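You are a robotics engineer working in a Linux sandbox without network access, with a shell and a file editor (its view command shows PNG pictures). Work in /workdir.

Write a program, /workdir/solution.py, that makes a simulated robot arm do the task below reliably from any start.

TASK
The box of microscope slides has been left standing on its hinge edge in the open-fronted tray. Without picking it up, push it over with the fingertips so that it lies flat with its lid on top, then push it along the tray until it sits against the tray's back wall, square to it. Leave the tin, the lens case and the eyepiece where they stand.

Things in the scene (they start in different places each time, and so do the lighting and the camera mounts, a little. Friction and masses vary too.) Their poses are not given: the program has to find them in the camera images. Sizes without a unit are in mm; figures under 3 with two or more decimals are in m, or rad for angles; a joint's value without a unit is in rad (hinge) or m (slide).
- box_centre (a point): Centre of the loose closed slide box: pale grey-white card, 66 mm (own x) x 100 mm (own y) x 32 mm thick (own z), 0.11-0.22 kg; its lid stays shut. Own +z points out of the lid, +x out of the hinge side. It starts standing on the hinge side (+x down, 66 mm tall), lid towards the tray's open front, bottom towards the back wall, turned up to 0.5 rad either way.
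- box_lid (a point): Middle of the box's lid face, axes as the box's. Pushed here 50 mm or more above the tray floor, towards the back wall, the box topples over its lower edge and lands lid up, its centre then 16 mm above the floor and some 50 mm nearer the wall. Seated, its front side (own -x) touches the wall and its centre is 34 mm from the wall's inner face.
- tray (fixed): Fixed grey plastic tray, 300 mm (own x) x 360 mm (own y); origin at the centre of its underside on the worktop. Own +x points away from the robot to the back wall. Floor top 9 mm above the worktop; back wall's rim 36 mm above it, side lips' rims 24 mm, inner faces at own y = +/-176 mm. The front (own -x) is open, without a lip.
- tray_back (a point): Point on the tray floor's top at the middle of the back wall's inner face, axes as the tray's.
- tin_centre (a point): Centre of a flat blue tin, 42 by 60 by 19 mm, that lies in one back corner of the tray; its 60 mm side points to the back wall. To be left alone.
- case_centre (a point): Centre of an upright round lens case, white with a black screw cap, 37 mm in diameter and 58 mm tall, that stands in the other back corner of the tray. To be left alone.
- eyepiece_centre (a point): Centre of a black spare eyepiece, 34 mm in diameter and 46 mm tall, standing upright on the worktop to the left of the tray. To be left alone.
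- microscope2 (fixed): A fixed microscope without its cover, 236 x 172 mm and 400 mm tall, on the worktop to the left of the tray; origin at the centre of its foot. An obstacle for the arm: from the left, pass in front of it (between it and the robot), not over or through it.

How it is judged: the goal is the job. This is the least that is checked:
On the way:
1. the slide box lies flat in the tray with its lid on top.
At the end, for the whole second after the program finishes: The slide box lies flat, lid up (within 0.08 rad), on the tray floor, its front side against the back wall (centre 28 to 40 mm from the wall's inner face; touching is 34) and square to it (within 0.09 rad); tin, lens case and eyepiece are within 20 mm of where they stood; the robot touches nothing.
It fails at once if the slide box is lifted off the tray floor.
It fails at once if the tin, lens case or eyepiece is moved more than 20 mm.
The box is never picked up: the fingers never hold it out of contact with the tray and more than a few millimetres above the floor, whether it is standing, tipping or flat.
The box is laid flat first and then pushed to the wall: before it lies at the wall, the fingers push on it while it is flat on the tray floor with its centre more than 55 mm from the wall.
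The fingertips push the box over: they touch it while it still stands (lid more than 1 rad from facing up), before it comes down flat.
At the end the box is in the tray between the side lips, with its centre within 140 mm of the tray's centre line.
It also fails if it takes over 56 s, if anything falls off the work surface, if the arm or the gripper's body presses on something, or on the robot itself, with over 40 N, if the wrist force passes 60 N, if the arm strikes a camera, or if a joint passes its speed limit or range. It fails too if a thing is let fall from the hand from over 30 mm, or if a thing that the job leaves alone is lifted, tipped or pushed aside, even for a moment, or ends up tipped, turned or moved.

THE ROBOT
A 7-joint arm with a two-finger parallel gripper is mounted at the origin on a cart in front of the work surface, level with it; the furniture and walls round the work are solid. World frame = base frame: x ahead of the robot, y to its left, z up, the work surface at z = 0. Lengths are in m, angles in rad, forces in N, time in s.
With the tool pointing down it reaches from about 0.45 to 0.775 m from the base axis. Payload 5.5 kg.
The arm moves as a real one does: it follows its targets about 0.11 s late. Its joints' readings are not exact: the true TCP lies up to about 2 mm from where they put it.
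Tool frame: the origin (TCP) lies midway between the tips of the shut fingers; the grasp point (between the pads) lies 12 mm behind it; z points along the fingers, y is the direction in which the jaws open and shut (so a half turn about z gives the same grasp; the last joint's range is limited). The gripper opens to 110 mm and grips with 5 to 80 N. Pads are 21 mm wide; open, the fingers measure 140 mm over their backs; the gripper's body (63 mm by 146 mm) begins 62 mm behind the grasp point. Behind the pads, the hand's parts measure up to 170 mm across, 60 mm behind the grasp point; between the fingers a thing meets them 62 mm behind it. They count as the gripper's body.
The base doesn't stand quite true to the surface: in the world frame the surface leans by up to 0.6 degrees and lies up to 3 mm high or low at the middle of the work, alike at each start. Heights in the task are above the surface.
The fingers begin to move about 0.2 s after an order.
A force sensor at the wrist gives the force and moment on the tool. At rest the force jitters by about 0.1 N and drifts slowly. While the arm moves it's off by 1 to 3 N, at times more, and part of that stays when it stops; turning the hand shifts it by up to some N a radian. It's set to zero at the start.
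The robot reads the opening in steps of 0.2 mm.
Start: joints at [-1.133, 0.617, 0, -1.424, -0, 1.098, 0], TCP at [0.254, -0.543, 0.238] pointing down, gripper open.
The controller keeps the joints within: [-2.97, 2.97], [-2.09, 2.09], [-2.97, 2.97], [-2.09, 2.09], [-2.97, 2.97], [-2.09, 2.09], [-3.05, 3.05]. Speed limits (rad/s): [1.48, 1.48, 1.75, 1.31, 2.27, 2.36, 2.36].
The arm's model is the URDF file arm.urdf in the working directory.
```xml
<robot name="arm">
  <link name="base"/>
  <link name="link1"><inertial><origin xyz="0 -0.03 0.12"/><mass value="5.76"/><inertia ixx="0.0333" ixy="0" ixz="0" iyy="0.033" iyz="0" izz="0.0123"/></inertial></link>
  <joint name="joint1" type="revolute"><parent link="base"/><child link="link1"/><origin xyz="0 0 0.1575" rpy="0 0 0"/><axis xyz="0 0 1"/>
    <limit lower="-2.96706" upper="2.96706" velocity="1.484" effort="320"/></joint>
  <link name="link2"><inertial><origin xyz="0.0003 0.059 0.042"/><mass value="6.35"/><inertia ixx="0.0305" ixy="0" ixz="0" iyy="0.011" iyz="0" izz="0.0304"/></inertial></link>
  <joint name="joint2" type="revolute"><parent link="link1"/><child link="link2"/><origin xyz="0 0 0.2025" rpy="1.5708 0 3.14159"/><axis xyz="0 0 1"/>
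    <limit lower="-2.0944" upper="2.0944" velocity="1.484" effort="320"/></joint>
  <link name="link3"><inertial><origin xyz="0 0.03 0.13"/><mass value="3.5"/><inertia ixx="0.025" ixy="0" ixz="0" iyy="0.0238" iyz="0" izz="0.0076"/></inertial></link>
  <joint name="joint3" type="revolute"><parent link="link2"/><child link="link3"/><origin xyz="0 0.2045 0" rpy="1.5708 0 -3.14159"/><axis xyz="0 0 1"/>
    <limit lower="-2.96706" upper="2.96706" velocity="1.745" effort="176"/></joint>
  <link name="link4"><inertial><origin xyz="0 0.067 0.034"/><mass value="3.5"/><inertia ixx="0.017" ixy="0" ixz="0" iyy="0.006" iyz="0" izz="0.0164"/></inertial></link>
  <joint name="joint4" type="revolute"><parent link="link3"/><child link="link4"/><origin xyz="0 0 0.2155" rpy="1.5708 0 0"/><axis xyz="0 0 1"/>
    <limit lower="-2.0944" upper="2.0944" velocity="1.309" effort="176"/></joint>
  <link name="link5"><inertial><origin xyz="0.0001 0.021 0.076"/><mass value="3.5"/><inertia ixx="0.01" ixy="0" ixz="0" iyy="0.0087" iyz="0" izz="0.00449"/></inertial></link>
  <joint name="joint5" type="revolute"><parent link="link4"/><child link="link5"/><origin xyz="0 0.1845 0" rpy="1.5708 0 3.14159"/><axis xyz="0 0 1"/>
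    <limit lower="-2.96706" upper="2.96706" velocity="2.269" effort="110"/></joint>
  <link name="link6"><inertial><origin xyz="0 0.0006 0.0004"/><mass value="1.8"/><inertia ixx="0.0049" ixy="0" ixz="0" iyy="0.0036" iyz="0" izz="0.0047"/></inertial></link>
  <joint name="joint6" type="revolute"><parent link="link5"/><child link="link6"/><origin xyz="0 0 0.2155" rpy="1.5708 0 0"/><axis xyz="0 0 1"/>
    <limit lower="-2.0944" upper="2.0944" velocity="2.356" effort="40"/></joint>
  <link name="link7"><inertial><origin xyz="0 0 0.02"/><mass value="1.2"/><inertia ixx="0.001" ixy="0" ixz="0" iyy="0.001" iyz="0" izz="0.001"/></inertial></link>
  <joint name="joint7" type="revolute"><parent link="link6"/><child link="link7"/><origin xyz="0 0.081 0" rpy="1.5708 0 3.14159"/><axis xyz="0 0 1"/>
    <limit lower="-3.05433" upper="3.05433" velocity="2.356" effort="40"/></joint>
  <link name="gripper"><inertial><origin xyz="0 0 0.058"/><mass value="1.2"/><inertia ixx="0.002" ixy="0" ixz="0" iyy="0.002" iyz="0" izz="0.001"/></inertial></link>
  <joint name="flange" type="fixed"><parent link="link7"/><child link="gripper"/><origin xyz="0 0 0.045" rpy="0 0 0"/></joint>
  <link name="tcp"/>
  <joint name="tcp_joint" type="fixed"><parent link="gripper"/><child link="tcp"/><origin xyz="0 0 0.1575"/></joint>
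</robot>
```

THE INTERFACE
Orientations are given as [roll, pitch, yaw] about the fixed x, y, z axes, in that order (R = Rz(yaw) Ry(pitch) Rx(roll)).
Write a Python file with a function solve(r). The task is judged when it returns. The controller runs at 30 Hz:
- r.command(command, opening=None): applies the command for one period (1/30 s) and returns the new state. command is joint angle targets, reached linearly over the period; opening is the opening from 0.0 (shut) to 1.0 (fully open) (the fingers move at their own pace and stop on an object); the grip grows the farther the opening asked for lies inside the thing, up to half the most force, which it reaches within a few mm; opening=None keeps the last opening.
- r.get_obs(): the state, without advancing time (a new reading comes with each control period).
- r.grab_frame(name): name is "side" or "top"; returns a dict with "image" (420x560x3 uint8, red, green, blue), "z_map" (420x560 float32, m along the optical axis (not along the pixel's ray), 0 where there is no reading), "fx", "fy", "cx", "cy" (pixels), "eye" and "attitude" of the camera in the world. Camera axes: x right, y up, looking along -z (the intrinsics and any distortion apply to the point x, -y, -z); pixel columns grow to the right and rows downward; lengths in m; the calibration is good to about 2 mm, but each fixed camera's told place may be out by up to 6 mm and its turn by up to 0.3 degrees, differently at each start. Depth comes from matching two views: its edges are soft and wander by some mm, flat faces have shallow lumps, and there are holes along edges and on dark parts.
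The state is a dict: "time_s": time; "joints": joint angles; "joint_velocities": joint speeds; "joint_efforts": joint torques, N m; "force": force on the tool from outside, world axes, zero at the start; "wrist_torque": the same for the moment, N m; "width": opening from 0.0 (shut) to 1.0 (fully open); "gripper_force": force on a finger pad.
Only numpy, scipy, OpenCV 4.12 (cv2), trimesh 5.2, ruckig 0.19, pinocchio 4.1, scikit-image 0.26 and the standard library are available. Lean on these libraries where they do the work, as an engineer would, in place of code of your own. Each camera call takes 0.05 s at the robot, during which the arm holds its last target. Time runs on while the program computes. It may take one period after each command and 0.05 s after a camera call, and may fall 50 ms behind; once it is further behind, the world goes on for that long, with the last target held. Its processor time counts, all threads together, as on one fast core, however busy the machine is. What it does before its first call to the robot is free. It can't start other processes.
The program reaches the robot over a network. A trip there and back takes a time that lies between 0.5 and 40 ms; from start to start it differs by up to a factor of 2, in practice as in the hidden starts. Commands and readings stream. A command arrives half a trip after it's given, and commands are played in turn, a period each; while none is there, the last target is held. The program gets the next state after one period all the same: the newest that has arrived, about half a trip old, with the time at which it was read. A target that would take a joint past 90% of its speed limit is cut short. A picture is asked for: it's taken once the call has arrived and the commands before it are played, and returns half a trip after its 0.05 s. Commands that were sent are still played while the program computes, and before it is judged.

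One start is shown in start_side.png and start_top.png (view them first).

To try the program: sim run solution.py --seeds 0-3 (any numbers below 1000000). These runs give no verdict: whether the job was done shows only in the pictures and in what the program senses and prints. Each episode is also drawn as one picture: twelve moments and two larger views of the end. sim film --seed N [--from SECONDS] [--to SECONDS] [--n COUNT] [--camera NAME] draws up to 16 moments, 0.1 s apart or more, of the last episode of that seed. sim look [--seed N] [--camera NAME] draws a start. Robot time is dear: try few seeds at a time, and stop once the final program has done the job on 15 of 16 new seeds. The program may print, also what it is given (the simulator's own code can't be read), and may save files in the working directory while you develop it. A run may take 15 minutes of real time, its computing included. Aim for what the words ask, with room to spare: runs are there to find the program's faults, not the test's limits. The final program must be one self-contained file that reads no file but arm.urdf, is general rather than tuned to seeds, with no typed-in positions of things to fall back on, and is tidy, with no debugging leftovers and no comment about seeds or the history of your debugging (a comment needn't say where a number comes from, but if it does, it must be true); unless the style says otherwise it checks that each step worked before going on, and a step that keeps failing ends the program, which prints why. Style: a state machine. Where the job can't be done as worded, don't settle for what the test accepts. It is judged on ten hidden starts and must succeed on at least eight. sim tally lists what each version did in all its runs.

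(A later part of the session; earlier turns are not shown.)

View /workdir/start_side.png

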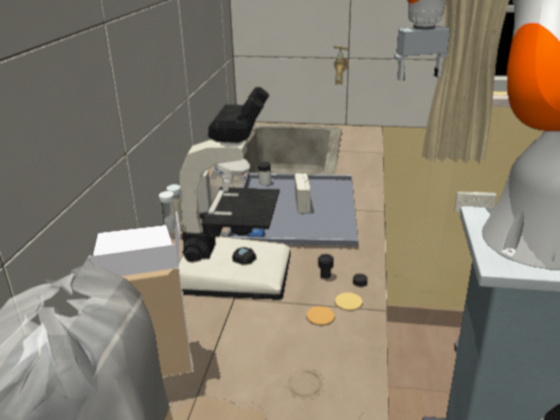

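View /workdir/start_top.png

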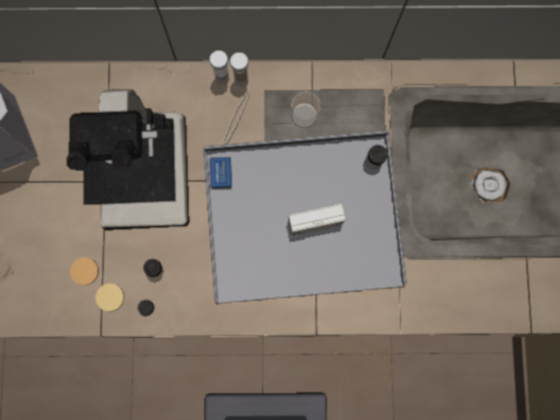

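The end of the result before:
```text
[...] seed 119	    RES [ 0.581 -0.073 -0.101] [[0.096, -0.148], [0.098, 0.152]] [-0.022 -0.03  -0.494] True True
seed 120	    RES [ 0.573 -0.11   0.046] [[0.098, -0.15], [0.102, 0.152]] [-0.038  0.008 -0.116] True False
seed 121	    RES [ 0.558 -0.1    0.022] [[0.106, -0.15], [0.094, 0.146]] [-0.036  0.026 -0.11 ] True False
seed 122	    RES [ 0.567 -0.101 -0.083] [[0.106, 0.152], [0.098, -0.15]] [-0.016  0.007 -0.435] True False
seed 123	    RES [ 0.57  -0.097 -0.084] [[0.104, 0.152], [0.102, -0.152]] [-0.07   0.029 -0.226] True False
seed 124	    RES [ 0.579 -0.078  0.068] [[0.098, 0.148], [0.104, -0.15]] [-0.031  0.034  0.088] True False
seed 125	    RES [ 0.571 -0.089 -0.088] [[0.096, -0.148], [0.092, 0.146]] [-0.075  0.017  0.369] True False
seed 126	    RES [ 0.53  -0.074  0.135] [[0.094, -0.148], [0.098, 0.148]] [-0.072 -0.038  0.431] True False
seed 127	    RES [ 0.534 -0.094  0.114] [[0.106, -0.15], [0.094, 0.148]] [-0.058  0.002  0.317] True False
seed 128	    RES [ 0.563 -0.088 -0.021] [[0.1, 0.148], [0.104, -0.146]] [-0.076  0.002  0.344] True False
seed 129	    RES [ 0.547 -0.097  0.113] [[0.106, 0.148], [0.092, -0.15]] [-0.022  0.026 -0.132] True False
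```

```bash
cd /workdir; cat solution.py tail.txt > dev.py; rm data/run*; sim run dev.py --seeds 119,106,100
```

```text
seed 119: ran (33.34 s, 0.24 s of it while the program computed)
  peaks (forces smoothed over 0.04 s; joint_speed as a share of its limit): {'wrist_N': 18.18, 'joint_speed': 0.67}
  printed:
    [  0.4 s] tray at [ 0.581 -0.073 -0.101]; in it, tin at [ 0.096 -0.148] and lens case at [0.098 0.152]
    [  0.5 s] box standing, 167.7 mm from the wall, -30 mm off centre, turned -0.494 rad
    [  0.6 s] turning the standing box to -0.296 rad
    [  9.2 s] box standing, 157.8 mm from the wall, -31 mm off centre, turned -0.319 rad
    [ 18.5 s] box flat, 110.9 mm from the wall, -46 mm off centre, turned -0.309 rad
    [ 18.5 s] pushing it to -50 mm off centre, 22 mm clear of the corners
    [ 28.7 s] felt the wall
    [ 32.0 s] box flat, 34.5 mm from the wall, -50 mm off centre, turned 0.002 rad
    [ 32.0 s] done: the box lies flat and square against the back wall
    data/run_0.36658.pkl
seed 106: ran (24.95 s, 0.21 s of it while the program computed)
  peaks (forces smoothed over 0.04 s; joint_speed as a share of its limit): {'wrist_N': 16.84, 'joint_speed': 0.67}
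  printed:
    [  0.4 s] tray at [ 0.579 -0.107 -0.012]; in it, tin at [ 0.106 -0.15 ] and lens case at [0.096 0.146]
    [  0.5 s] box standing, 150.7 mm from the wall, -24 mm off centre, turned -0.309 rad
    [  9.7 s] box flat, 105.2 mm from the wall, -39 mm off centre, turned -0.311 rad
    [  9.7 s] pushing it to -51 mm off centre, 27 mm clear of the corners
    [ 20.3 s] felt the wall
    [ 23.6 s] box flat, 34.8 mm from the wall, -50 mm off centre, turned 0.004 rad
    [ 23.6 s] done: the box lies flat and square against the back wall
    data/run_0.35327.pkl
seed 100: ran (25.34 s, 0.16 s of it while the program computed)
  peaks (forces smoothed over 0.04 s; joint_speed as a share of its limit): {'wrist_N': 13.47, 'joint_speed': 0.67}
  printed:
    [  0.3 s] tray at [ 0.571 -0.092 -0.127]; in it, tin at [ 0.102 -0.148] and lens case at [0.098 0.148]
    [  0.5 s] box standing, 150.6 mm from the wall, 2 mm off centre, turned 0.415 rad
    [  9.7 s] box flat, 105.4 mm from the wall, 21 mm off centre, turned 0.419 rad
    [  9.7 s] pushing it to 50 mm off centre, 29 mm clear of the corners
    [ 20.5 s] felt the wall
    [ 24.0 s] box flat, 34.9 mm from the wall, 47 mm off centre, turned 0.002 rad
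    [ 24.0 s] done: the box lies flat and square against the back wall
    data/run_0.35570.pkl
seed 100 drawn, picture: /workdir/pics/film_49_100.png
seed 106 drawn, picture: /workdir/pics/film_49_106.png
seed 119 drawn, picture: /workdir/pics/film_49_119.png
3 run
```

```bash
cd /workdir; sed -n '1,60p;268,345p;395,600p' solution.py; awk 'length>110' solution.py
```

View /workdir/pics/film_49_119.png

```text
"""Topple the slide box with the fingertips and push it square against the tray's back wall.

State machine:

    SURVEY -> INSPECT -+-> AIM (only if needed) -+-> WITHDRAW -> INSPECT ...
                       +-> TOPPLE ---------------+
                       +-> PUSH -> SEAT ---------+
                       +-> done

INSPECT looks at the box with the arm out of view and picks the step that is still needed,
so it is both the check on the last step and the way into a retry.
Planar poses are arrays (x, y, yaw); a box's yaw is the direction in which it is to be pushed.
"""
import itertools
import os
from dataclasses import dataclass

import cv2
import numpy as np
import pinocchio as pin
from ruckig import InputParameter, Ruckig, Trajectory
from scipy import integrate, ndimage, optimize
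from scipy.spatial.transform import Rotation

DT = 1 / 30
TIME_LIMIT = 56.0

# Scene dimensions; heights are above the worktop.
TRAY_HALF = (0.150, 0.180)
WALL_X = 0.146
WALL_SPAN = np.linspace(-0.1, 0.1, 60)      # where along its length the wall is measured
FLOOR_Z, LIP_Z, WALL_Z = 0.009, 0.024, 0.036
BOX_DEPTH, BOX_WIDTH, BOX_THICKNESS = 0.066, 0.100, 0.032
SEATED_X = WALL_X - 0.034
TIN_SIZE, TIN_Z = (0.060, 0.042), FLOOR_Z + 0.019
CASE_SIZE, CASE_Z = (0.037, 0.037), FLOOR_Z + 0.058

# How the fingers are used.
PAD_HALF_WIDTH = 0.0105
OPENING = 0.55              # both fingertips bear on the box, well apart
FINGER_REACH = 0.042        # a push can act this far to either side of the hand's middle
HOVER_Z = 0.130
TOPPLE_Z = FLOOR_Z + 0.055
PUSH_Z = FLOOR_Z + 0.011
STANDOFF = 0.025            # gap to the box at which the fingers come down
TOPPLE_TRAVEL = 0.048       # the box passes its balance point after about 26 mm
TOPPLE_RISE = 0.007         # the lid rises as the box tips, and the fingertips rise with it
CLEARANCE = 0.025           # kept between the box and the things in the back corners
LEAST_GAP = 0.003           # ... and the least that is accepted where there is no more
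LEAST_RUN = 0.070           # the toppled box's centre has to land this far from the wall
CAMERA_SLACK = 0.020        # allowance for the camera's error in the robot's frame
MAX_CRAB = 0.45             # angle between the way the box faces and the way it is pushed
FRICTION_RADIUS = 0.048     # effective lever of the floor's friction against turning the box
MIN_REACH = 0.425           # nearer to the base than this the hand has to lean

SLIDE_SPEED = 0.035
BUMP_FORCE = 12.0
SEAT_FORCE = 6.0
BIND_FORCE = 1.5            # upward drag at which the fingertips give way ...
RIDE_SLOPE = 0.02           # ... by this much per distance pushed
    standing = np.median(view.height[blob]) - floor > (BOX_DEPTH + BOX_THICKNESS) / 2
    depth, tall = (BOX_THICKNESS, BOX_DEPTH) if standing else (BOX_DEPTH, BOX_THICKNESS)
    top = FLOOR_Z + tall
    rays = view.cloud[blob] - view.eye
    xy = view.eye[:2] + rays[:, :2] * (top - view.eye[2]) / rays[:, 2:]
    short_axis = np.linalg.eigh(np.cov(xy.T))[1][:, 0]
    along_tray = rot2(-tray[2]) @ short_axis
    along_tray *= np.copysign(1, along_tray[0])
    guess = np.r_[xy.mean(axis=0), tray[2] + np.arctan2(along_tray[1], along_tray[0])]

    edges = outline((depth / 2, BOX_WIDTH / 2), [top] * 4)
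    pose = guess
    for blur in (2.5, 0.7):
        image = cv2.GaussianBlur(view.brightness, (0, 0), blur)
        pose = refine(lambda p: np.tanh(edge_step(view, image, p, edges, 0.002) / 0.3).mean(),
                      pose, np.array([0.003, 0.003, 0.05]))

    span = np.linspace(-0.3, 0.3, 12)
    measured = view.median_height(pose, span * depth, span * BOX_WIDTH, top) - floor
    sharp_edges = np.median(edge_step(view, view.brightness, pose, edges, 0.003), axis=1) > 0.04
    if not abs(measured - tall) < 0.013 or sharp_edges.sum() < 3:
        return None
    return Box(pose, bool(standing))


# ---------------------------------------------------------------- planning

def corner_gap(path, things):
    """Least distance between the flat box along `path` and the tin or the lens case."""
    edges = outline((BOX_DEPTH / 2, BOX_WIDTH / 2), [0] * 4, count=6)[0].reshape(-1, 3)
    corners = np.array([(x * BOX_DEPTH / 2, y * BOX_WIDTH / 2, 0) for x in (-1, 1) for y in (-1, 1)])
    rim = np.vstack([edges, corners])
    swept = np.vstack([place(pose, rim)[:, :2] for pose in path])
    return min(np.linalg.norm(np.maximum(np.abs(swept - centre) - np.divide(size, 2), 0), axis=1).min()
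               for centre, size in zip(things, (TIN_SIZE, CASE_SIZE)))


def plan_push(start, things):
    """Poses of the flat box, in the tray's frame, from `start` to just short of the wall, square,
    and the gap they leave to the things in the back corners.

    The box is turned square over the first part of the way, and may be carried sideways
    ("crab") by the fingertips' friction. Both move the line of the push off the middle of the
    box's side; it has to stay between the fingertips. Of the paths that keep clear of the
    corners, the one that moves it least is taken.
    """
    goal_x = SEATED_X - CAMERA_SLACK
    if goal_x - start[0] < 0.01:
        # Too near for a curve: square the hand behind the box and let the wall turn it.
        path = np.array([(min(start[0], SEATED_X) - CAMERA_SLACK, start[1], 0.0)])
        return path, corner_gap([np.array([SEATED_X, start[1], 0.0])], things)
    t = np.linspace(0, 1, 31)
    x = start[0] + (goal_x - start[0]) * t
    options = []
    for share, crab in itertools.product((1.0, 0.8, 0.6, 0.5, 0.4, 0.3), np.linspace(-MAX_CRAB, MAX_CRAB, 13)):
        yaw = start[2] * np.maximum(1 - t / share, 0)
        y = start[1] + integrate.cumulative_trapezoid(np.tan(yaw + crab), x, initial=0)
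        path = np.c_[x, y, yaw]
        gap = corner_gap([*path[::3], np.array([SEATED_X, y[-1], 0.0])], things)
        offset = np.abs(BOX_DEPTH / 2 * np.tan(crab) + FRICTION_RADIUS ** 2 * np.gradient(yaw, x)).max()
        cost = (offset + 0.03 * abs(crab) + 3 * max(CLEARANCE - gap, 0)
                + 10 * max(offset - FINGER_REACH, 0))
        options.append(((gap < LEAST_GAP, cost), path, gap))
    return min(options, key=lambda option: option[0])[1:]


def plan_aim(start, things):
    """Poses, in the tray's frame, that turn the standing box just enough to fall well clear of the
    back corners; None if it needs no turning or there is no room for it.
    """
    radius = FRICTION_RADIUS ** 2 / (0.85 * FINGER_REACH)
    inwards = -np.sign(start[1]) * MAX_CRAB * 2 / 3
    path, chosen = [start], None
    for yaw in np.linspace(start[2], 0, 6):
        turn = yaw - path[-1][2]
        if turn:
            chord = radius * abs(turn) * heading(turn / 2 + inwards)
            path.append(compose(path[-1], (*chord, turn)))
        goal = pin.SE3(attitude, np.array([x, y, z]))
        moving = [0, 1, 3, 4, 5, 6]     # joint 3 stays put, which keeps the elbow up
        q = q.copy()
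        for _ in range(60):
            pin.framesForwardKinematics(self.model, self.data, q)
            error = pin.log6(self.data.oMf[self.tcp].actInv(goal)).vector
            if np.linalg.norm(error) < 1e-6:
                if np.all(np.abs(q) < self.model.upperPositionLimit - 0.02):
                    return q
                break
            jacobian = pin.computeFrameJacobian(self.model, self.data, q, self.tcp)[:, moving]
            step = np.linalg.lstsq(jacobian, error, rcond=None)[0]
            q[moving] += step * min(1, 0.3 / np.abs(step).max())
        raise Abort(f"the hand cannot reach {np.round(pose, 3)}")

    def send(self, q):
        self.q = q
        self.obs = self.r.command(q, opening=OPENING)

    def hold(self, seconds):
        """Stays put and returns the wrist force at the end of the wait."""
        forces = []
        for _ in range(round(seconds / DT)):
            self.send(self.q)
            forces.append(self.obs["force"])
        return np.mean(forces[-3:], axis=0)

    def swing(self, goal):
        for q in profile(self.q, goal, 1.0, 2.2):
            self.send(q)

    def hover(self, pose):
        """Brings the hand above a planar pose, clear of everything in the tray."""
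        self.pose = np.r_[pose, HOVER_Z]
        self.swing(self.solve_ik(self.pose, self.q))

    def follow(self, waypoints, speed, stop=None, ride=False):
        """Moves through hand poses. Returns False if `stop(force change)` cut the move short.

        With `ride`, the hand creeps up while it is dragged upwards: on a floor that rises,
        the fingertips would otherwise wedge the box down.
        """
        rest = self.hold(0.2) if stop else None
        path = np.vstack([self.pose, *waypoints])
        lengths = np.linalg.norm(np.diff(path, axis=0) * (1, 1, 0.05, 1), axis=1)
        arc = np.r_[0, np.cumsum(lengths)]
        rise = 0.0
        for (s,) in profile([0.0], [arc[-1]], speed, 0.5):
            self.pose = np.array([np.interp(s, arc, column) for column in path.T]) + (0, 0, 0, rise)
            self.send(self.solve_ik(self.pose, self.q))
            if stop:
                force = np.asarray(self.obs["force"]) - rest
                if stop(force):
                    return False
                if ride and force[2] > BIND_FORCE:
                    rise += RIDE_SLOPE * speed * DT
        return True

    def withdraw(self):
        """Backs off the box, rises and leaves the camera's view."""
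        back = advance(self.pose[:3], -0.012)
        self.follow([np.r_[back, self.pose[3]]], 0.08)
        self.follow([np.r_[back, HOVER_Z]], 0.2)
        self.swing(self.home)
        self.hold(0.1)


# ---------------------------------------------------------------- the job

class Job:
    """Each state is a method that returns the next state, or None when the job is done."""

    def __init__(self, r):
        self.r = r
        self.arm = Arm(r)
        self.tray = None
        self.things = None
        self.box = None
        self.felt_wall = False
        self.tries = {}

    def run(self):
        state = self.survey
        while state is not None:
            state = state()

    def log(self, text):
        print(f"[{self.r.get_obs()['time_s']:5.1f} s] {text}")

    def attempt(self, step, seconds):
        """Counts a try at a step that takes about `seconds`."""
        self.tries[step] = self.tries.get(step, 0) + 1
        if self.tries[step] > MAX_TRIES:
            raise Abort(f"{step} failed {MAX_TRIES} times")
        if self.r.get_obs()["time_s"] + seconds > TIME_LIMIT:
            raise Abort(f"no time is left for {step}")

    def come_down_behind(self, depth, z):
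        """Lowers the fingers behind the box, which is `depth` long. False if they hit something."""
        spot = advance(self.box.pose, -(depth / 2 + PAD_HALF_WIDTH + STANDOFF))
        self.arm.hover(spot)
        if self.arm.follow([np.r_[spot, z]], 0.07, bumped):
            return True
        self.log("the fingers met something on the way down")
        self.arm.follow([np.r_[spot, HOVER_Z]], 0.1)
        return False

    def slide(self, path, depth):
        """Slides the box, which is `depth` long, along a path in the tray's frame. False if blocked."""
        stroke = [np.r_[advance(compose(self.tray, pose), -(depth / 2 + PAD_HALF_WIDTH)), PUSH_Z]
                  for pose in path]
        if not self.come_down_behind(depth, PUSH_Z):
            return False
        if self.arm.follow(stroke, SLIDE_SPEED, bumped, ride=True):
            return True
        self.log("the box was blocked")
        return False

    def survey(self):
        self.attempt("finding the tray", 1)
        view = View(self.r)
        self.tray = find_tray(view)
        if self.tray is None:
            return self.survey
        self.things = find_corner_things(view, self.tray)
        self.log(f"tray at {np.round(self.tray, 3)}; in it, tin at {np.round(self.things[0], 3)} "
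                 f"and lens case at {np.round(self.things[1], 3)}")
        return self.inspect

    def inspect(self):
        self.attempt("finding the box", 0.5)
        view = View(self.r)
        box = find_box(view, self.tray)
        if box is None:
            return self.inspect
        self.tries["finding the box"] = 0
        before, self.box = self.box, box
        x, y, yaw = relative(self.tray, box.pose)
        self.log(f"box {'standing' if box.standing else 'flat'}, {1000 * (WALL_X - x):.1f} mm "
                 f"from the wall, {1000 * y:.0f} mm off centre, turned {yaw:.3f} rad")
        if box.standing:
            return self.aim if before is None else self.topple
        if before is not None and before.standing and relative(before.pose, box.pose)[0] < 0:
            raise Abort("the box fell towards the robot, so its lid is underneath")
        if not (self.felt_wall and abs(x - SEATED_X) < 0.004 and abs(yaw) < 0.05):
            return self.push
        shift = np.linalg.norm(find_corner_things(view, self.tray) - self.things, axis=1).max()
        if shift > 0.01:
            raise Abort(f"the box is seated, but the tin or the lens case has moved {1000 * shift:.0f} mm")
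        return None

    def aim(self):
        """Turns the standing box with a low push if it would otherwise fall towards a back corner."""
        path = plan_aim(relative(self.tray, self.box.pose), self.things)
        if path is None:
            return self.topple
        self.log(f"turning the standing box to {path[-1][2]:.3f} rad")
        self.slide(path, BOX_THICKNESS)
        return self.withdraw

    def topple(self):
        self.attempt("toppling the box", 10)
        if self.come_down_behind(BOX_THICKNESS, TOPPLE_Z):
            touch = advance(self.arm.pose[:3], STANDOFF)
            stroke = [np.r_[touch, TOPPLE_Z],
                      np.r_[advance(touch, TOPPLE_TRAVEL), TOPPLE_Z + TOPPLE_RISE]]
            if not self.arm.follow(stroke, 0.03, bumped):
                self.log("the box resisted being pushed over")
            self.arm.hold(0.3)
        return self.withdraw

    def push(self):
        start = relative(self.tray, self.box.pose)
        self.attempt("pushing the box to the wall", 16 + max(SEATED_X - start[0], 0) / SLIDE_SPEED)
        self.felt_wall = False
        path, gap = plan_push(start, self.things)
        if gap < LEAST_GAP:
            raise Abort("the box cannot be pushed to the wall without touching the tin or the lens case")
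        self.log(f"pushing it to {1000 * path[-1][1]:.0f} mm off centre, {1000 * gap:.0f} mm clear of the corners")
        return self.seat if self.slide(path, BOX_DEPTH) else self.withdraw

    def seat(self):
        """Creeps on until the wall pushes back."""
        hand, z = self.arm.pose[:3], self.arm.pose[3]
        left = SEATED_X - BOX_DEPTH / 2 - PAD_HALF_WIDTH - relative(self.tray, hand)[0]
        forward = heading(self.tray[2])
        self.felt_wall = not self.arm.follow(
            [np.r_[advance(hand, left + CAMERA_SLACK), z]], 0.006,
            lambda force: -force[:2] @ forward > SEAT_FORCE or bumped(force), ride=True)
        self.log("felt the wall" if self.felt_wall else "did not feel the wall")
        return self.withdraw

    def withdraw(self):
        self.arm.withdraw()
        return self.inspect


def solve(r):
    job = Job(r)
    try:
        job.run()
        job.log("done: the box lies flat and square against the back wall")
    except Abort as reason:
        job.log(f"stopped: {reason}")
    for share, crab in itertools.product((1.0, 0.8, 0.6, 0.5, 0.4, 0.3), np.linspace(-MAX_CRAB, MAX_CRAB, 13)):
        self.log(f"pushing it to {1000 * path[-1][1]:.0f} mm off centre, {1000 * gap:.0f} mm clear of the corners")
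```

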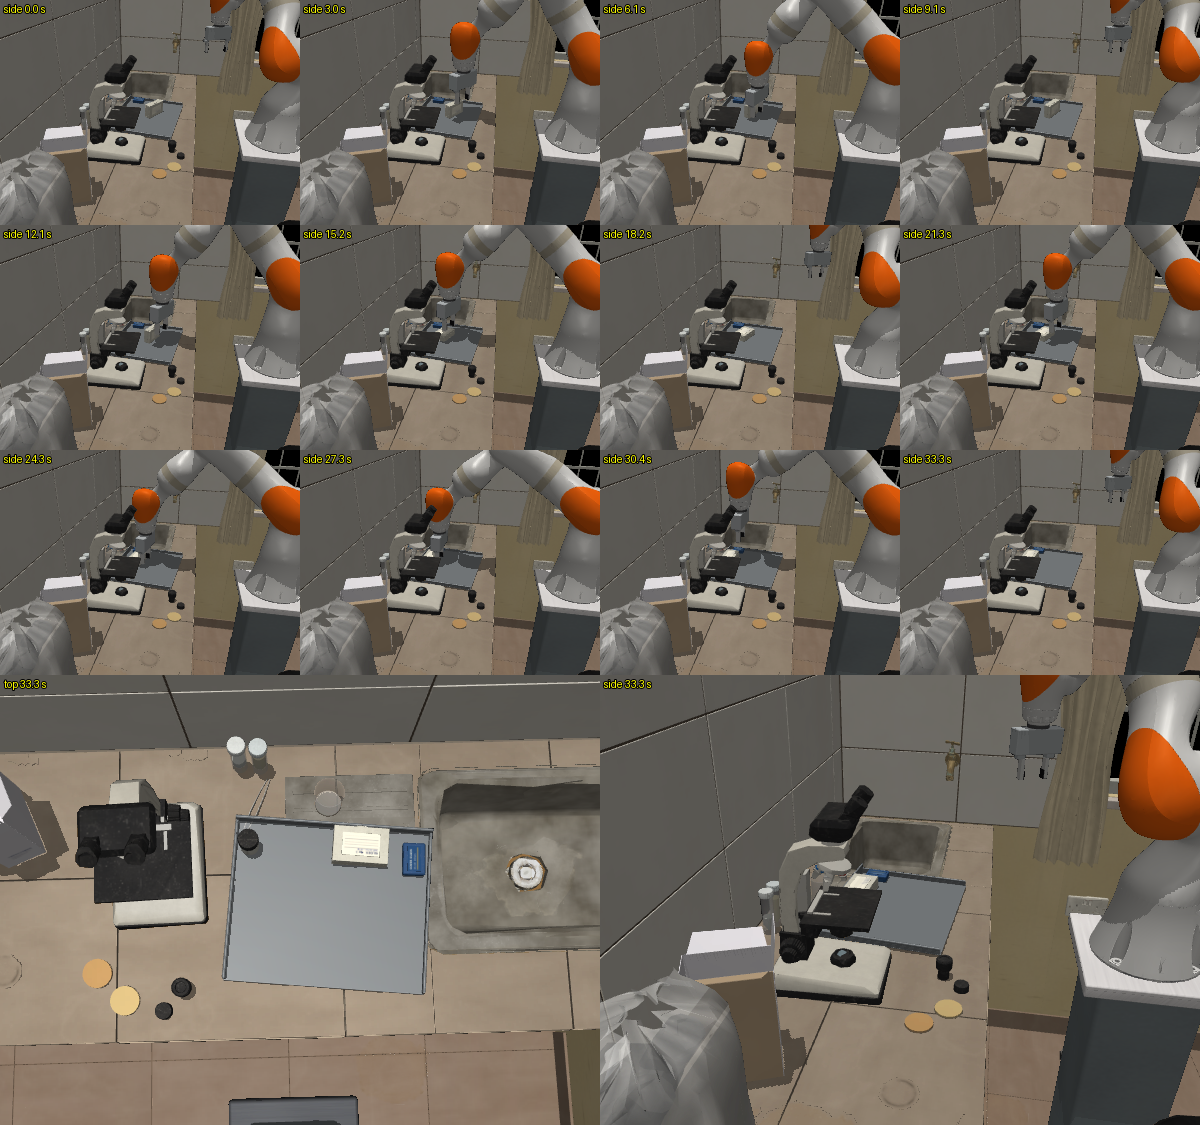

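```bash
cd /workdir; python3 - <<'E'
s=open('solution.py').read()
s=s.replace('''    for share, crab in itertools.product((1.0, 0.8, 0.6, 0.5, 0.4, 0.3), np.linspace(-MAX_CRAB, MAX_CRAB, 13)):
''','''    shares, crabs = (1.0, 0.8, 0.6, 0.5, 0.4, 0.3), np.linspace(-MAX_CRAB, MAX_CRAB, 13)
    for share, crab in itertools.product(shares, crabs):
''')
s=s.replace('''mm off centre, {1000 * gap:.0f} mm clear of the corners")''','''mm off centre, "
                 f"{1000 * gap:.0f} mm clear of the corners")''')
open('solution.py','w').write(s)
E
sim run solution.py --seeds 2000-2007 | grep -v -E "tray at|printed|drawn"
```

```text
seed 2000: ran (24.77 s, 0.21 s of it while the program computed)
  peaks (forces smoothed over 0.04 s; joint_speed as a share of its limit): {'wrist_N': 15.18, 'joint_speed': 0.67}
    [  0.6 s] box standing, 178.2 mm from the wall, -17 mm off centre, turned -0.088 rad
    [  9.8 s] box flat, 129.7 mm from the wall, -22 mm off centre, turned -0.087 rad
    [  9.8 s] pushing it to -31 mm off centre, 49 mm clear of the corners
    [ 20.1 s] felt the wall
    [ 23.5 s] box flat, 34.4 mm from the wall, -30 mm off centre, turned 0.008 rad
    [ 23.5 s] done: the box lies flat and square against the back wall
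seed 2001: ran (25.55 s, 0.21 s of it while the program computed)
  peaks (forces smoothed over 0.04 s; joint_speed as a share of its limit): {'wrist_N': 14.5, 'joint_speed': 0.67}
    [  0.5 s] box standing, 195.4 mm from the wall, -17 mm off centre, turned 0.287 rad
    [  9.7 s] box flat, 148.5 mm from the wall, -4 mm off centre, turned 0.283 rad
    [  9.7 s] pushing it to 25 mm off centre, 54 mm clear of the corners
    [ 20.8 s] felt the wall
    [ 24.2 s] box flat, 35.1 mm from the wall, 25 mm off centre, turned 0.006 rad
    [ 24.2 s] done: the box lies flat and square against the back wall
seed 2002: ran (25.24 s, 0.21 s of it while the program computed)
  peaks (forces smoothed over 0.04 s; joint_speed as a share of its limit): {'wrist_N': 14.91, 'joint_speed': 0.67}
    [  0.6 s] box standing, 173.3 mm from the wall, -23 mm off centre, turned -0.317 rad
    [  9.9 s] box flat, 127.4 mm from the wall, -39 mm off centre, turned -0.323 rad
    [  9.9 s] pushing it to -56 mm off centre, 27 mm clear of the corners
    [ 20.6 s] felt the wall
    [ 23.9 s] box flat, 34.5 mm from the wall, -55 mm off centre, turned 0.006 rad
    [ 23.9 s] done: the box lies flat and square against the back wall
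seed 2003: ran (25.22 s, 0.21 s of it while the program computed)
  peaks (forces smoothed over 0.04 s; joint_speed as a share of its limit): {'wrist_N': 17.82, 'joint_speed': 0.67}
    [  0.6 s] box standing, 151.1 mm from the wall, -25 mm off centre, turned -0.259 rad
    [  9.8 s] box flat, 104.1 mm from the wall, -37 mm off centre, turned -0.260 rad
    [  9.8 s] pushing it to -56 mm off centre, 26 mm clear of the corners
    [ 20.5 s] felt the wall
    [ 23.9 s] box flat, 35.0 mm from the wall, -53 mm off centre, turned 0.005 rad
    [ 23.9 s] done: the box lies flat and square against the back wall
seed 2004: ran (24.67 s, 0.19 s of it while the program computed)
  peaks (forces smoothed over 0.04 s; joint_speed as a share of its limit): {'wrist_N': 14.45, 'joint_speed': 0.67}
    [  0.5 s] box standing, 187.2 mm from the wall, -37 mm off centre, turned 0.047 rad
    [  9.6 s] box flat, 137.1 mm from the wall, -35 mm off centre, turned 0.050 rad
    [  9.6 s] pushing it to -32 mm off centre, 48 mm clear of the corners
    [ 20.0 s] felt the wall
    [ 23.4 s] box flat, 35.6 mm from the wall, -32 mm off centre, turned -0.001 rad
    [ 23.4 s] done: the box lies flat and square against the back wall
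seed 2005: ran (26.42 s, 0.17 s of it while the program computed)
  peaks (forces smoothed over 0.04 s; joint_speed as a share of its limit): {'wrist_N': 14.37, 'joint_speed': 0.66}
    [  0.5 s] box standing, 227.6 mm from the wall, 5 mm off centre, turned 0.186 rad
    [  9.7 s] box flat, 179.2 mm from the wall, 13 mm off centre, turned 0.185 rad
    [  9.7 s] pushing it to 35 mm off centre, 42 mm clear of the corners
    [ 21.6 s] felt the wall
    [ 25.1 s] box flat, 34.6 mm from the wall, 35 mm off centre, turned 0.005 rad
    [ 25.1 s] done: the box lies flat and square against the back wall
seed 2006: ran (24.96 s, 0.17 s of it while the program computed)
  peaks (forces smoothed over 0.04 s; joint_speed as a share of its limit): {'wrist_N': 15.7, 'joint_speed': 0.67}
    [  0.5 s] box standing, 206.4 mm from the wall, 39 mm off centre, turned -0.088 rad
    [  9.9 s] box flat, 157.8 mm from the wall, 34 mm off centre, turned -0.092 rad
    [  9.9 s] pushing it to 29 mm off centre, 54 mm clear of the corners
    [ 20.2 s] felt the wall
    [ 23.7 s] box flat, 34.5 mm from the wall, 29 mm off centre, turned -0.006 rad
    [ 23.7 s] done: the box lies flat and square against the back wall
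seed 2007: ran (26.29 s, 0.17 s of it while the program computed)
  peaks (forces smoothed over 0.04 s; joint_speed as a share of its limit): {'wrist_N': 17.44, 'joint_speed': 0.67}
    [  0.5 s] box standing, 204.5 mm from the wall, 16 mm off centre, turned -0.399 rad
    [  9.8 s] box flat, 159.9 mm from the wall, -4 mm off centre, turned -0.401 rad
    [  9.8 s] pushing it to -43 mm off centre, 32 mm clear of the corners
    [ 21.6 s] felt the wall
    [ 25.0 s] box flat, 34.7 mm from the wall, -42 mm off centre, turned 0.006 rad
    [ 25.0 s] done: the box lies flat and square against the back wall
8 run
```

```bash
cd /workdir; sim run solution.py --seeds 2008-2015 | grep -v -E "tray at|printed|drawn"; python3 - <<'E'
import cv2,glob,numpy as np
ims=[]
for s in range(2000,2016):
    im=cv2.imread(glob.glob(f'pics/film_*_{s}.png')[0])[675:,:600][110:360,120:480];im=cv2.resize(im,None,fx=1.3,fy=1.3);cv2.putText(im,str(s),(5,20),0,.7,(0,255,255),2);ims.append(im)
cv2.imwrite('t.png',np.vstack([np.hstack(ims[i:i+4]) for i in range(0,16,4)]))
E
sim tally
```

View /workdir/t.png

```text
seed 2008: ran (27.14 s, 0.19 s of it while the program computed)
  peaks (forces smoothed over 0.04 s; joint_speed as a share of its limit): {'wrist_N': 15.97, 'joint_speed': 0.67}
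    [  0.5 s] box standing, 207.7 mm from the wall, 15 mm off centre, turned 0.440 rad
    [  9.9 s] box flat, 163.2 mm from the wall, 36 mm off centre, turned 0.437 rad
    [  9.9 s] pushing it to 51 mm off centre, 27 mm clear of the corners
    [ 22.3 s] felt the wall
    [ 25.8 s] box flat, 34.9 mm from the wall, 48 mm off centre, turned 0.002 rad
    [ 25.8 s] done: the box lies flat and square against the back wall
seed 2009: ran (26.53 s, 0.21 s of it while the program computed)
  peaks (forces smoothed over 0.04 s; joint_speed as a share of its limit): {'wrist_N': 14.02, 'joint_speed': 0.67}
    [  0.6 s] box standing, 202.7 mm from the wall, -22 mm off centre, turned -0.212 rad
    [  9.8 s] box flat, 154.8 mm from the wall, -32 mm off centre, turned -0.208 rad
    [  9.8 s] pushing it to -51 mm off centre, 29 mm clear of the corners
    [ 21.9 s] felt the wall
    [ 25.2 s] box flat, 34.7 mm from the wall, -48 mm off centre, turned 0.001 rad
    [ 25.2 s] done: the box lies flat and square against the back wall
seed 2010: ran (26.62 s, 0.23 s of it while the program computed)
  peaks (forces smoothed over 0.04 s; joint_speed as a share of its limit): {'wrist_N': 12.45, 'joint_speed': 0.67}
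    [  0.6 s] box standing, 160.4 mm from the wall, -6 mm off centre, turned 0.376 rad
    [  9.8 s] box flat, 115.0 mm from the wall, 12 mm off centre, turned 0.368 rad
    [  9.8 s] pushing it to 50 mm off centre, 27 mm clear of the corners
    [ 21.8 s] felt the wall
    [ 25.3 s] box flat, 35.1 mm from the wall, 46 mm off centre, turned -0.003 rad
    [ 25.3 s] done: the box lies flat and square against the back wall
seed 2011: ran (25.69 s, 0.21 s of it while the program computed)
  peaks (forces smoothed over 0.04 s; joint_speed as a share of its limit): {'wrist_N': 12.86, 'joint_speed': 0.67}
    [  0.5 s] box standing, 176.1 mm from the wall, -15 mm off centre, turned 0.412 rad
    [  9.7 s] box flat, 131.2 mm from the wall, 4 mm off centre, turned 0.404 rad
    [  9.7 s] pushing it to 47 mm off centre, 32 mm clear of the corners
    [ 20.9 s] felt the wall
    [ 24.4 s] box flat, 35.0 mm from the wall, 47 mm off centre, turned 0.008 rad
    [ 24.4 s] done: the box lies flat and square against the back wall
seed 2012: ran (25.28 s, 0.19 s of it while the program computed)
  peaks (forces smoothed over 0.04 s; joint_speed as a share of its limit): {'wrist_N': 16.45, 'joint_speed': 0.67}
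    [  0.5 s] box standing, 163.3 mm from the wall, 25 mm off centre, turned -0.072 rad
    [  9.8 s] box flat, 114.9 mm from the wall, 22 mm off centre, turned -0.068 rad
    [  9.8 s] pushing it to 15 mm off centre, 61 mm clear of the corners
    [ 20.6 s] felt the wall
    [ 24.0 s] box flat, 35.7 mm from the wall, 16 mm off centre, turned 0.001 rad
    [ 24.0 s] done: the box lies flat and square against the back wall
seed 2013: ran (25.14 s, 0.18 s of it while the program computed)
  peaks (forces smoothed over 0.04 s; joint_speed as a share of its limit): {'wrist_N': 15.9, 'joint_speed': 0.67}
    [  0.5 s] box standing, 160.4 mm from the wall, -2 mm off centre, turned 0.460 rad
    [  9.7 s] box flat, 116.5 mm from the wall, 19 mm off centre, turned 0.462 rad
    [  9.7 s] pushing it to 50 mm off centre, 27 mm clear of the corners
    [ 20.3 s] felt the wall
    [ 23.8 s] box flat, 34.5 mm from the wall, 50 mm off centre, turned 0.006 rad
    [ 23.8 s] done: the box lies flat and square against the back wall
seed 2014: ran (25.38 s, 0.26 s of it while the program computed)
  peaks (forces smoothed over 0.04 s; joint_speed as a share of its limit): {'wrist_N': 14.41, 'joint_speed': 0.67}
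    [  0.6 s] box standing, 165.5 mm from the wall, 35 mm off centre, turned 0.267 rad
    [ 10.0 s] box flat, 117.6 mm from the wall, 48 mm off centre, turned 0.275 rad
    [ 10.0 s] pushing it to 52 mm off centre, 25 mm clear of the corners
    [ 20.6 s] felt the wall
    [ 24.1 s] box flat, 35.3 mm from the wall, 53 mm off centre, turned -0.005 rad
    [ 24.1 s] done: the box lies flat and square against the back wall
seed 2015: ran (25.42 s, 0.18 s of it while the program computed)
  peaks (forces smoothed over 0.04 s; joint_speed as a share of its limit): {'wrist_N': 15.23, 'joint_speed': 0.67}
    [  0.5 s] box standing, 216.1 mm from the wall, -35 mm off centre, turned 0.368 rad
    [  9.6 s] box flat, 170.6 mm from the wall, -18 mm off centre, turned 0.367 rad
    [  9.6 s] pushing it to 23 mm off centre, 61 mm clear of the corners
    [ 20.6 s] felt the wall
    [ 24.1 s] box flat, 35.2 mm from the wall, 25 mm off centre, turned -0.002 rad
    [ 24.1 s] done: the box lies flat and square against the back wall
8 run
version 1, cap.py: 6 runs, on seeds 0-5; peak wrist force 0 N, highest fall 0 mm, largest shift of a thing to be left alone 0 mm
version 2, dev.py: 2 runs, on seeds 0-1; peak wrist force 0 N, highest fall 0 mm, largest shift of a thing to be left alone 0 mm
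version 3, dev.py: 2 runs, on seeds 1-2; peak wrist force 18 N, highest fall 8 mm, largest shift of a thing to be left alone 0 mm
version 4, dev.py: 4 runs, on seeds 10-13; peak wrist force 17 N, highest fall 8 mm, largest shift of a thing to be left alone 0 mm
version 5, dev.py: 2 runs, on seeds 10-11; peak wrist force 3 N, highest fall 6 mm, largest shift of a thing to be left alone 0 mm
version 6, sv.py: 30 runs, on seeds 100-129; peak wrist force 0 N, highest fall 0 mm, largest shift of a thing to be left alone 0 mm
version 7, dev.py: 3 runs, on seeds 100,106,119; peak wrist force 18 N, highest fall 7 mm, largest shift of a thing to be left alone 0 mm
version 8, solution.py as it stands: 16 runs, on seeds 2000-2015; peak wrist force 18 N, highest fall 8 mm, largest shift of a thing to be left alone 0 mm
```

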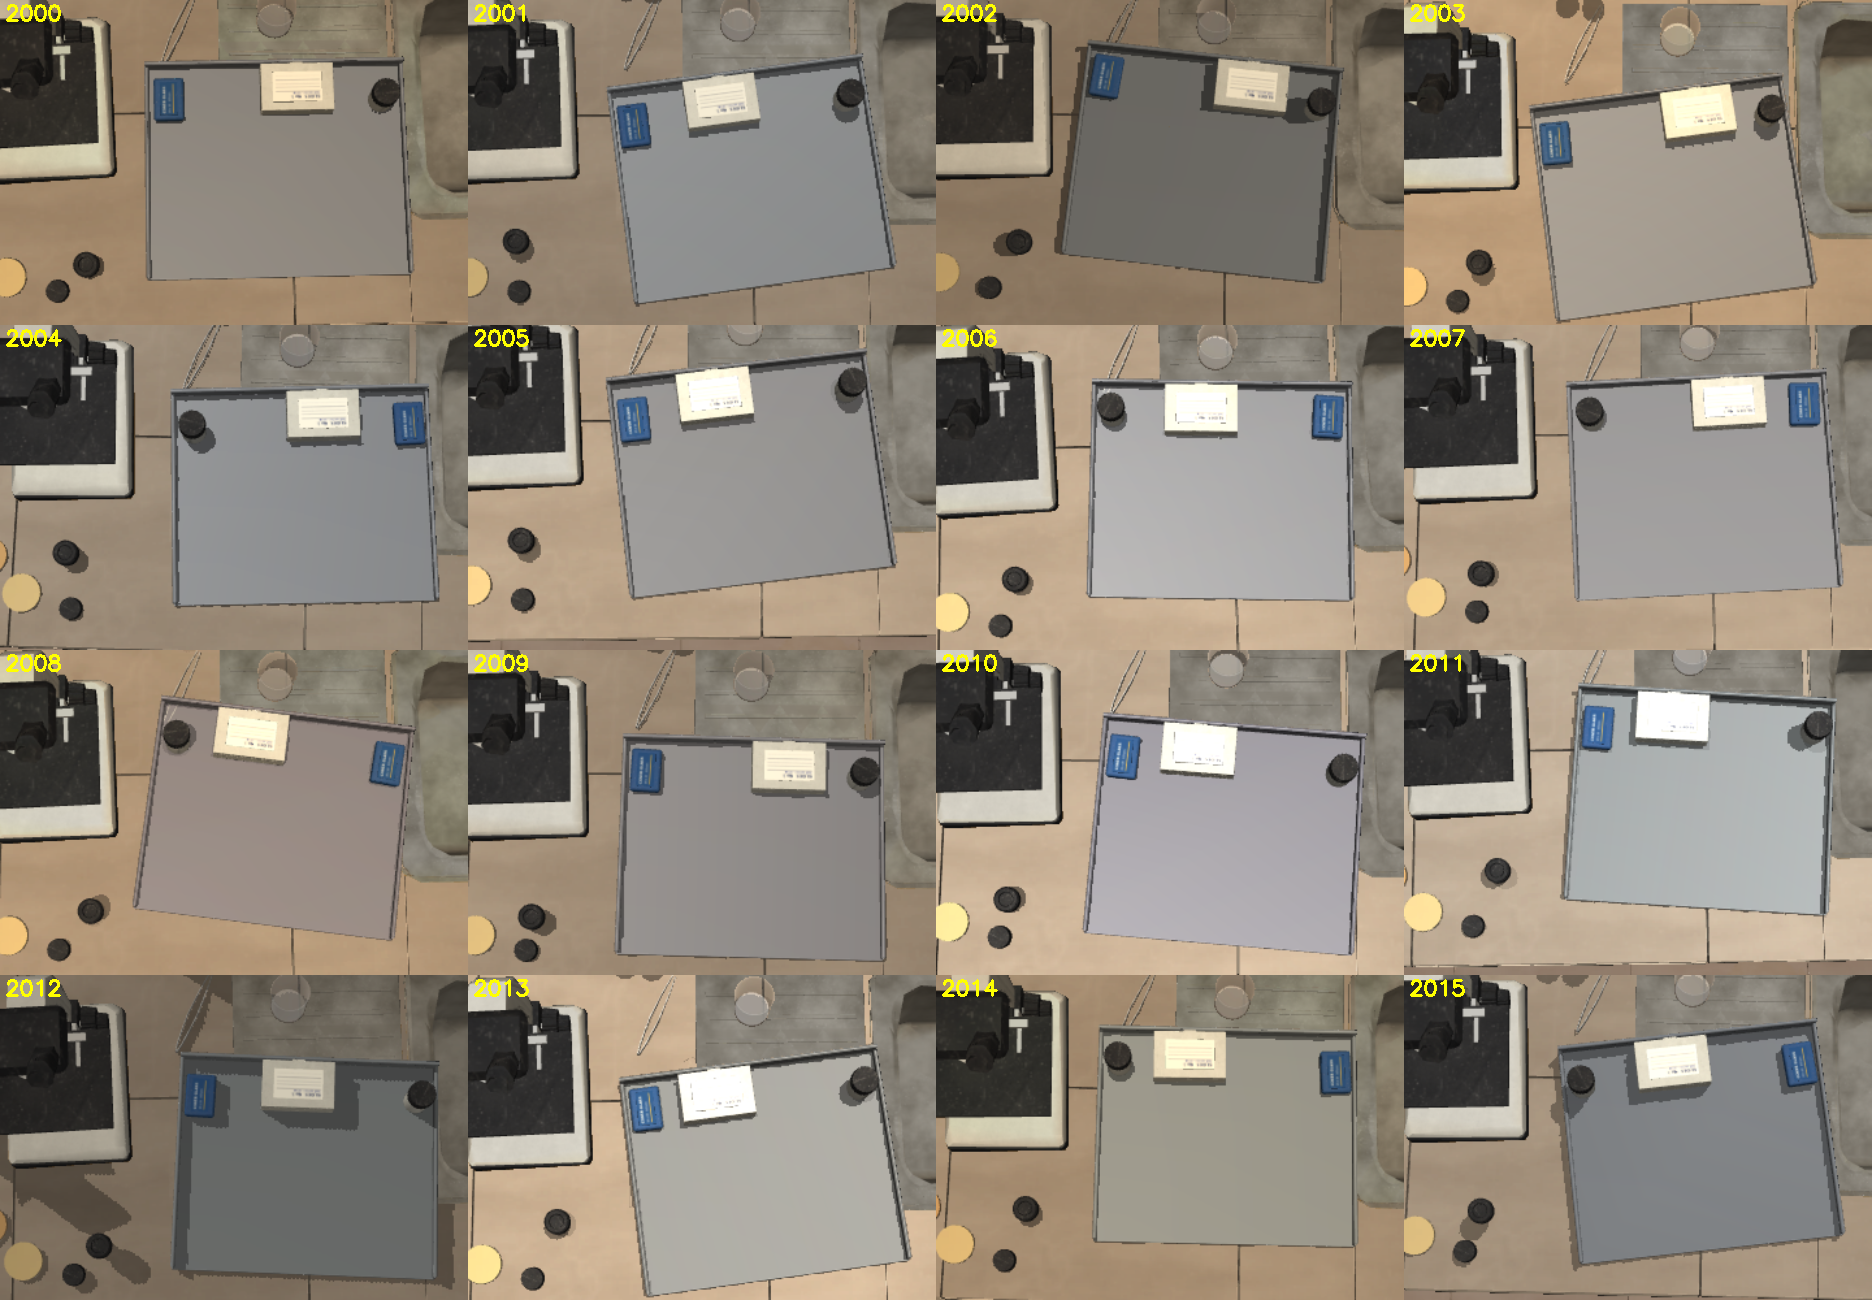

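```bash
cd /workdir; rm -rf an.py cap.py chk.py dev.py ikt.py off.py pl.py sv.py v2.py viz.py tail.txt t.png s.png data __pycache__; ls
```

```text
arm.urdf
pics
solution.py
start_side.png
start_top.png
```

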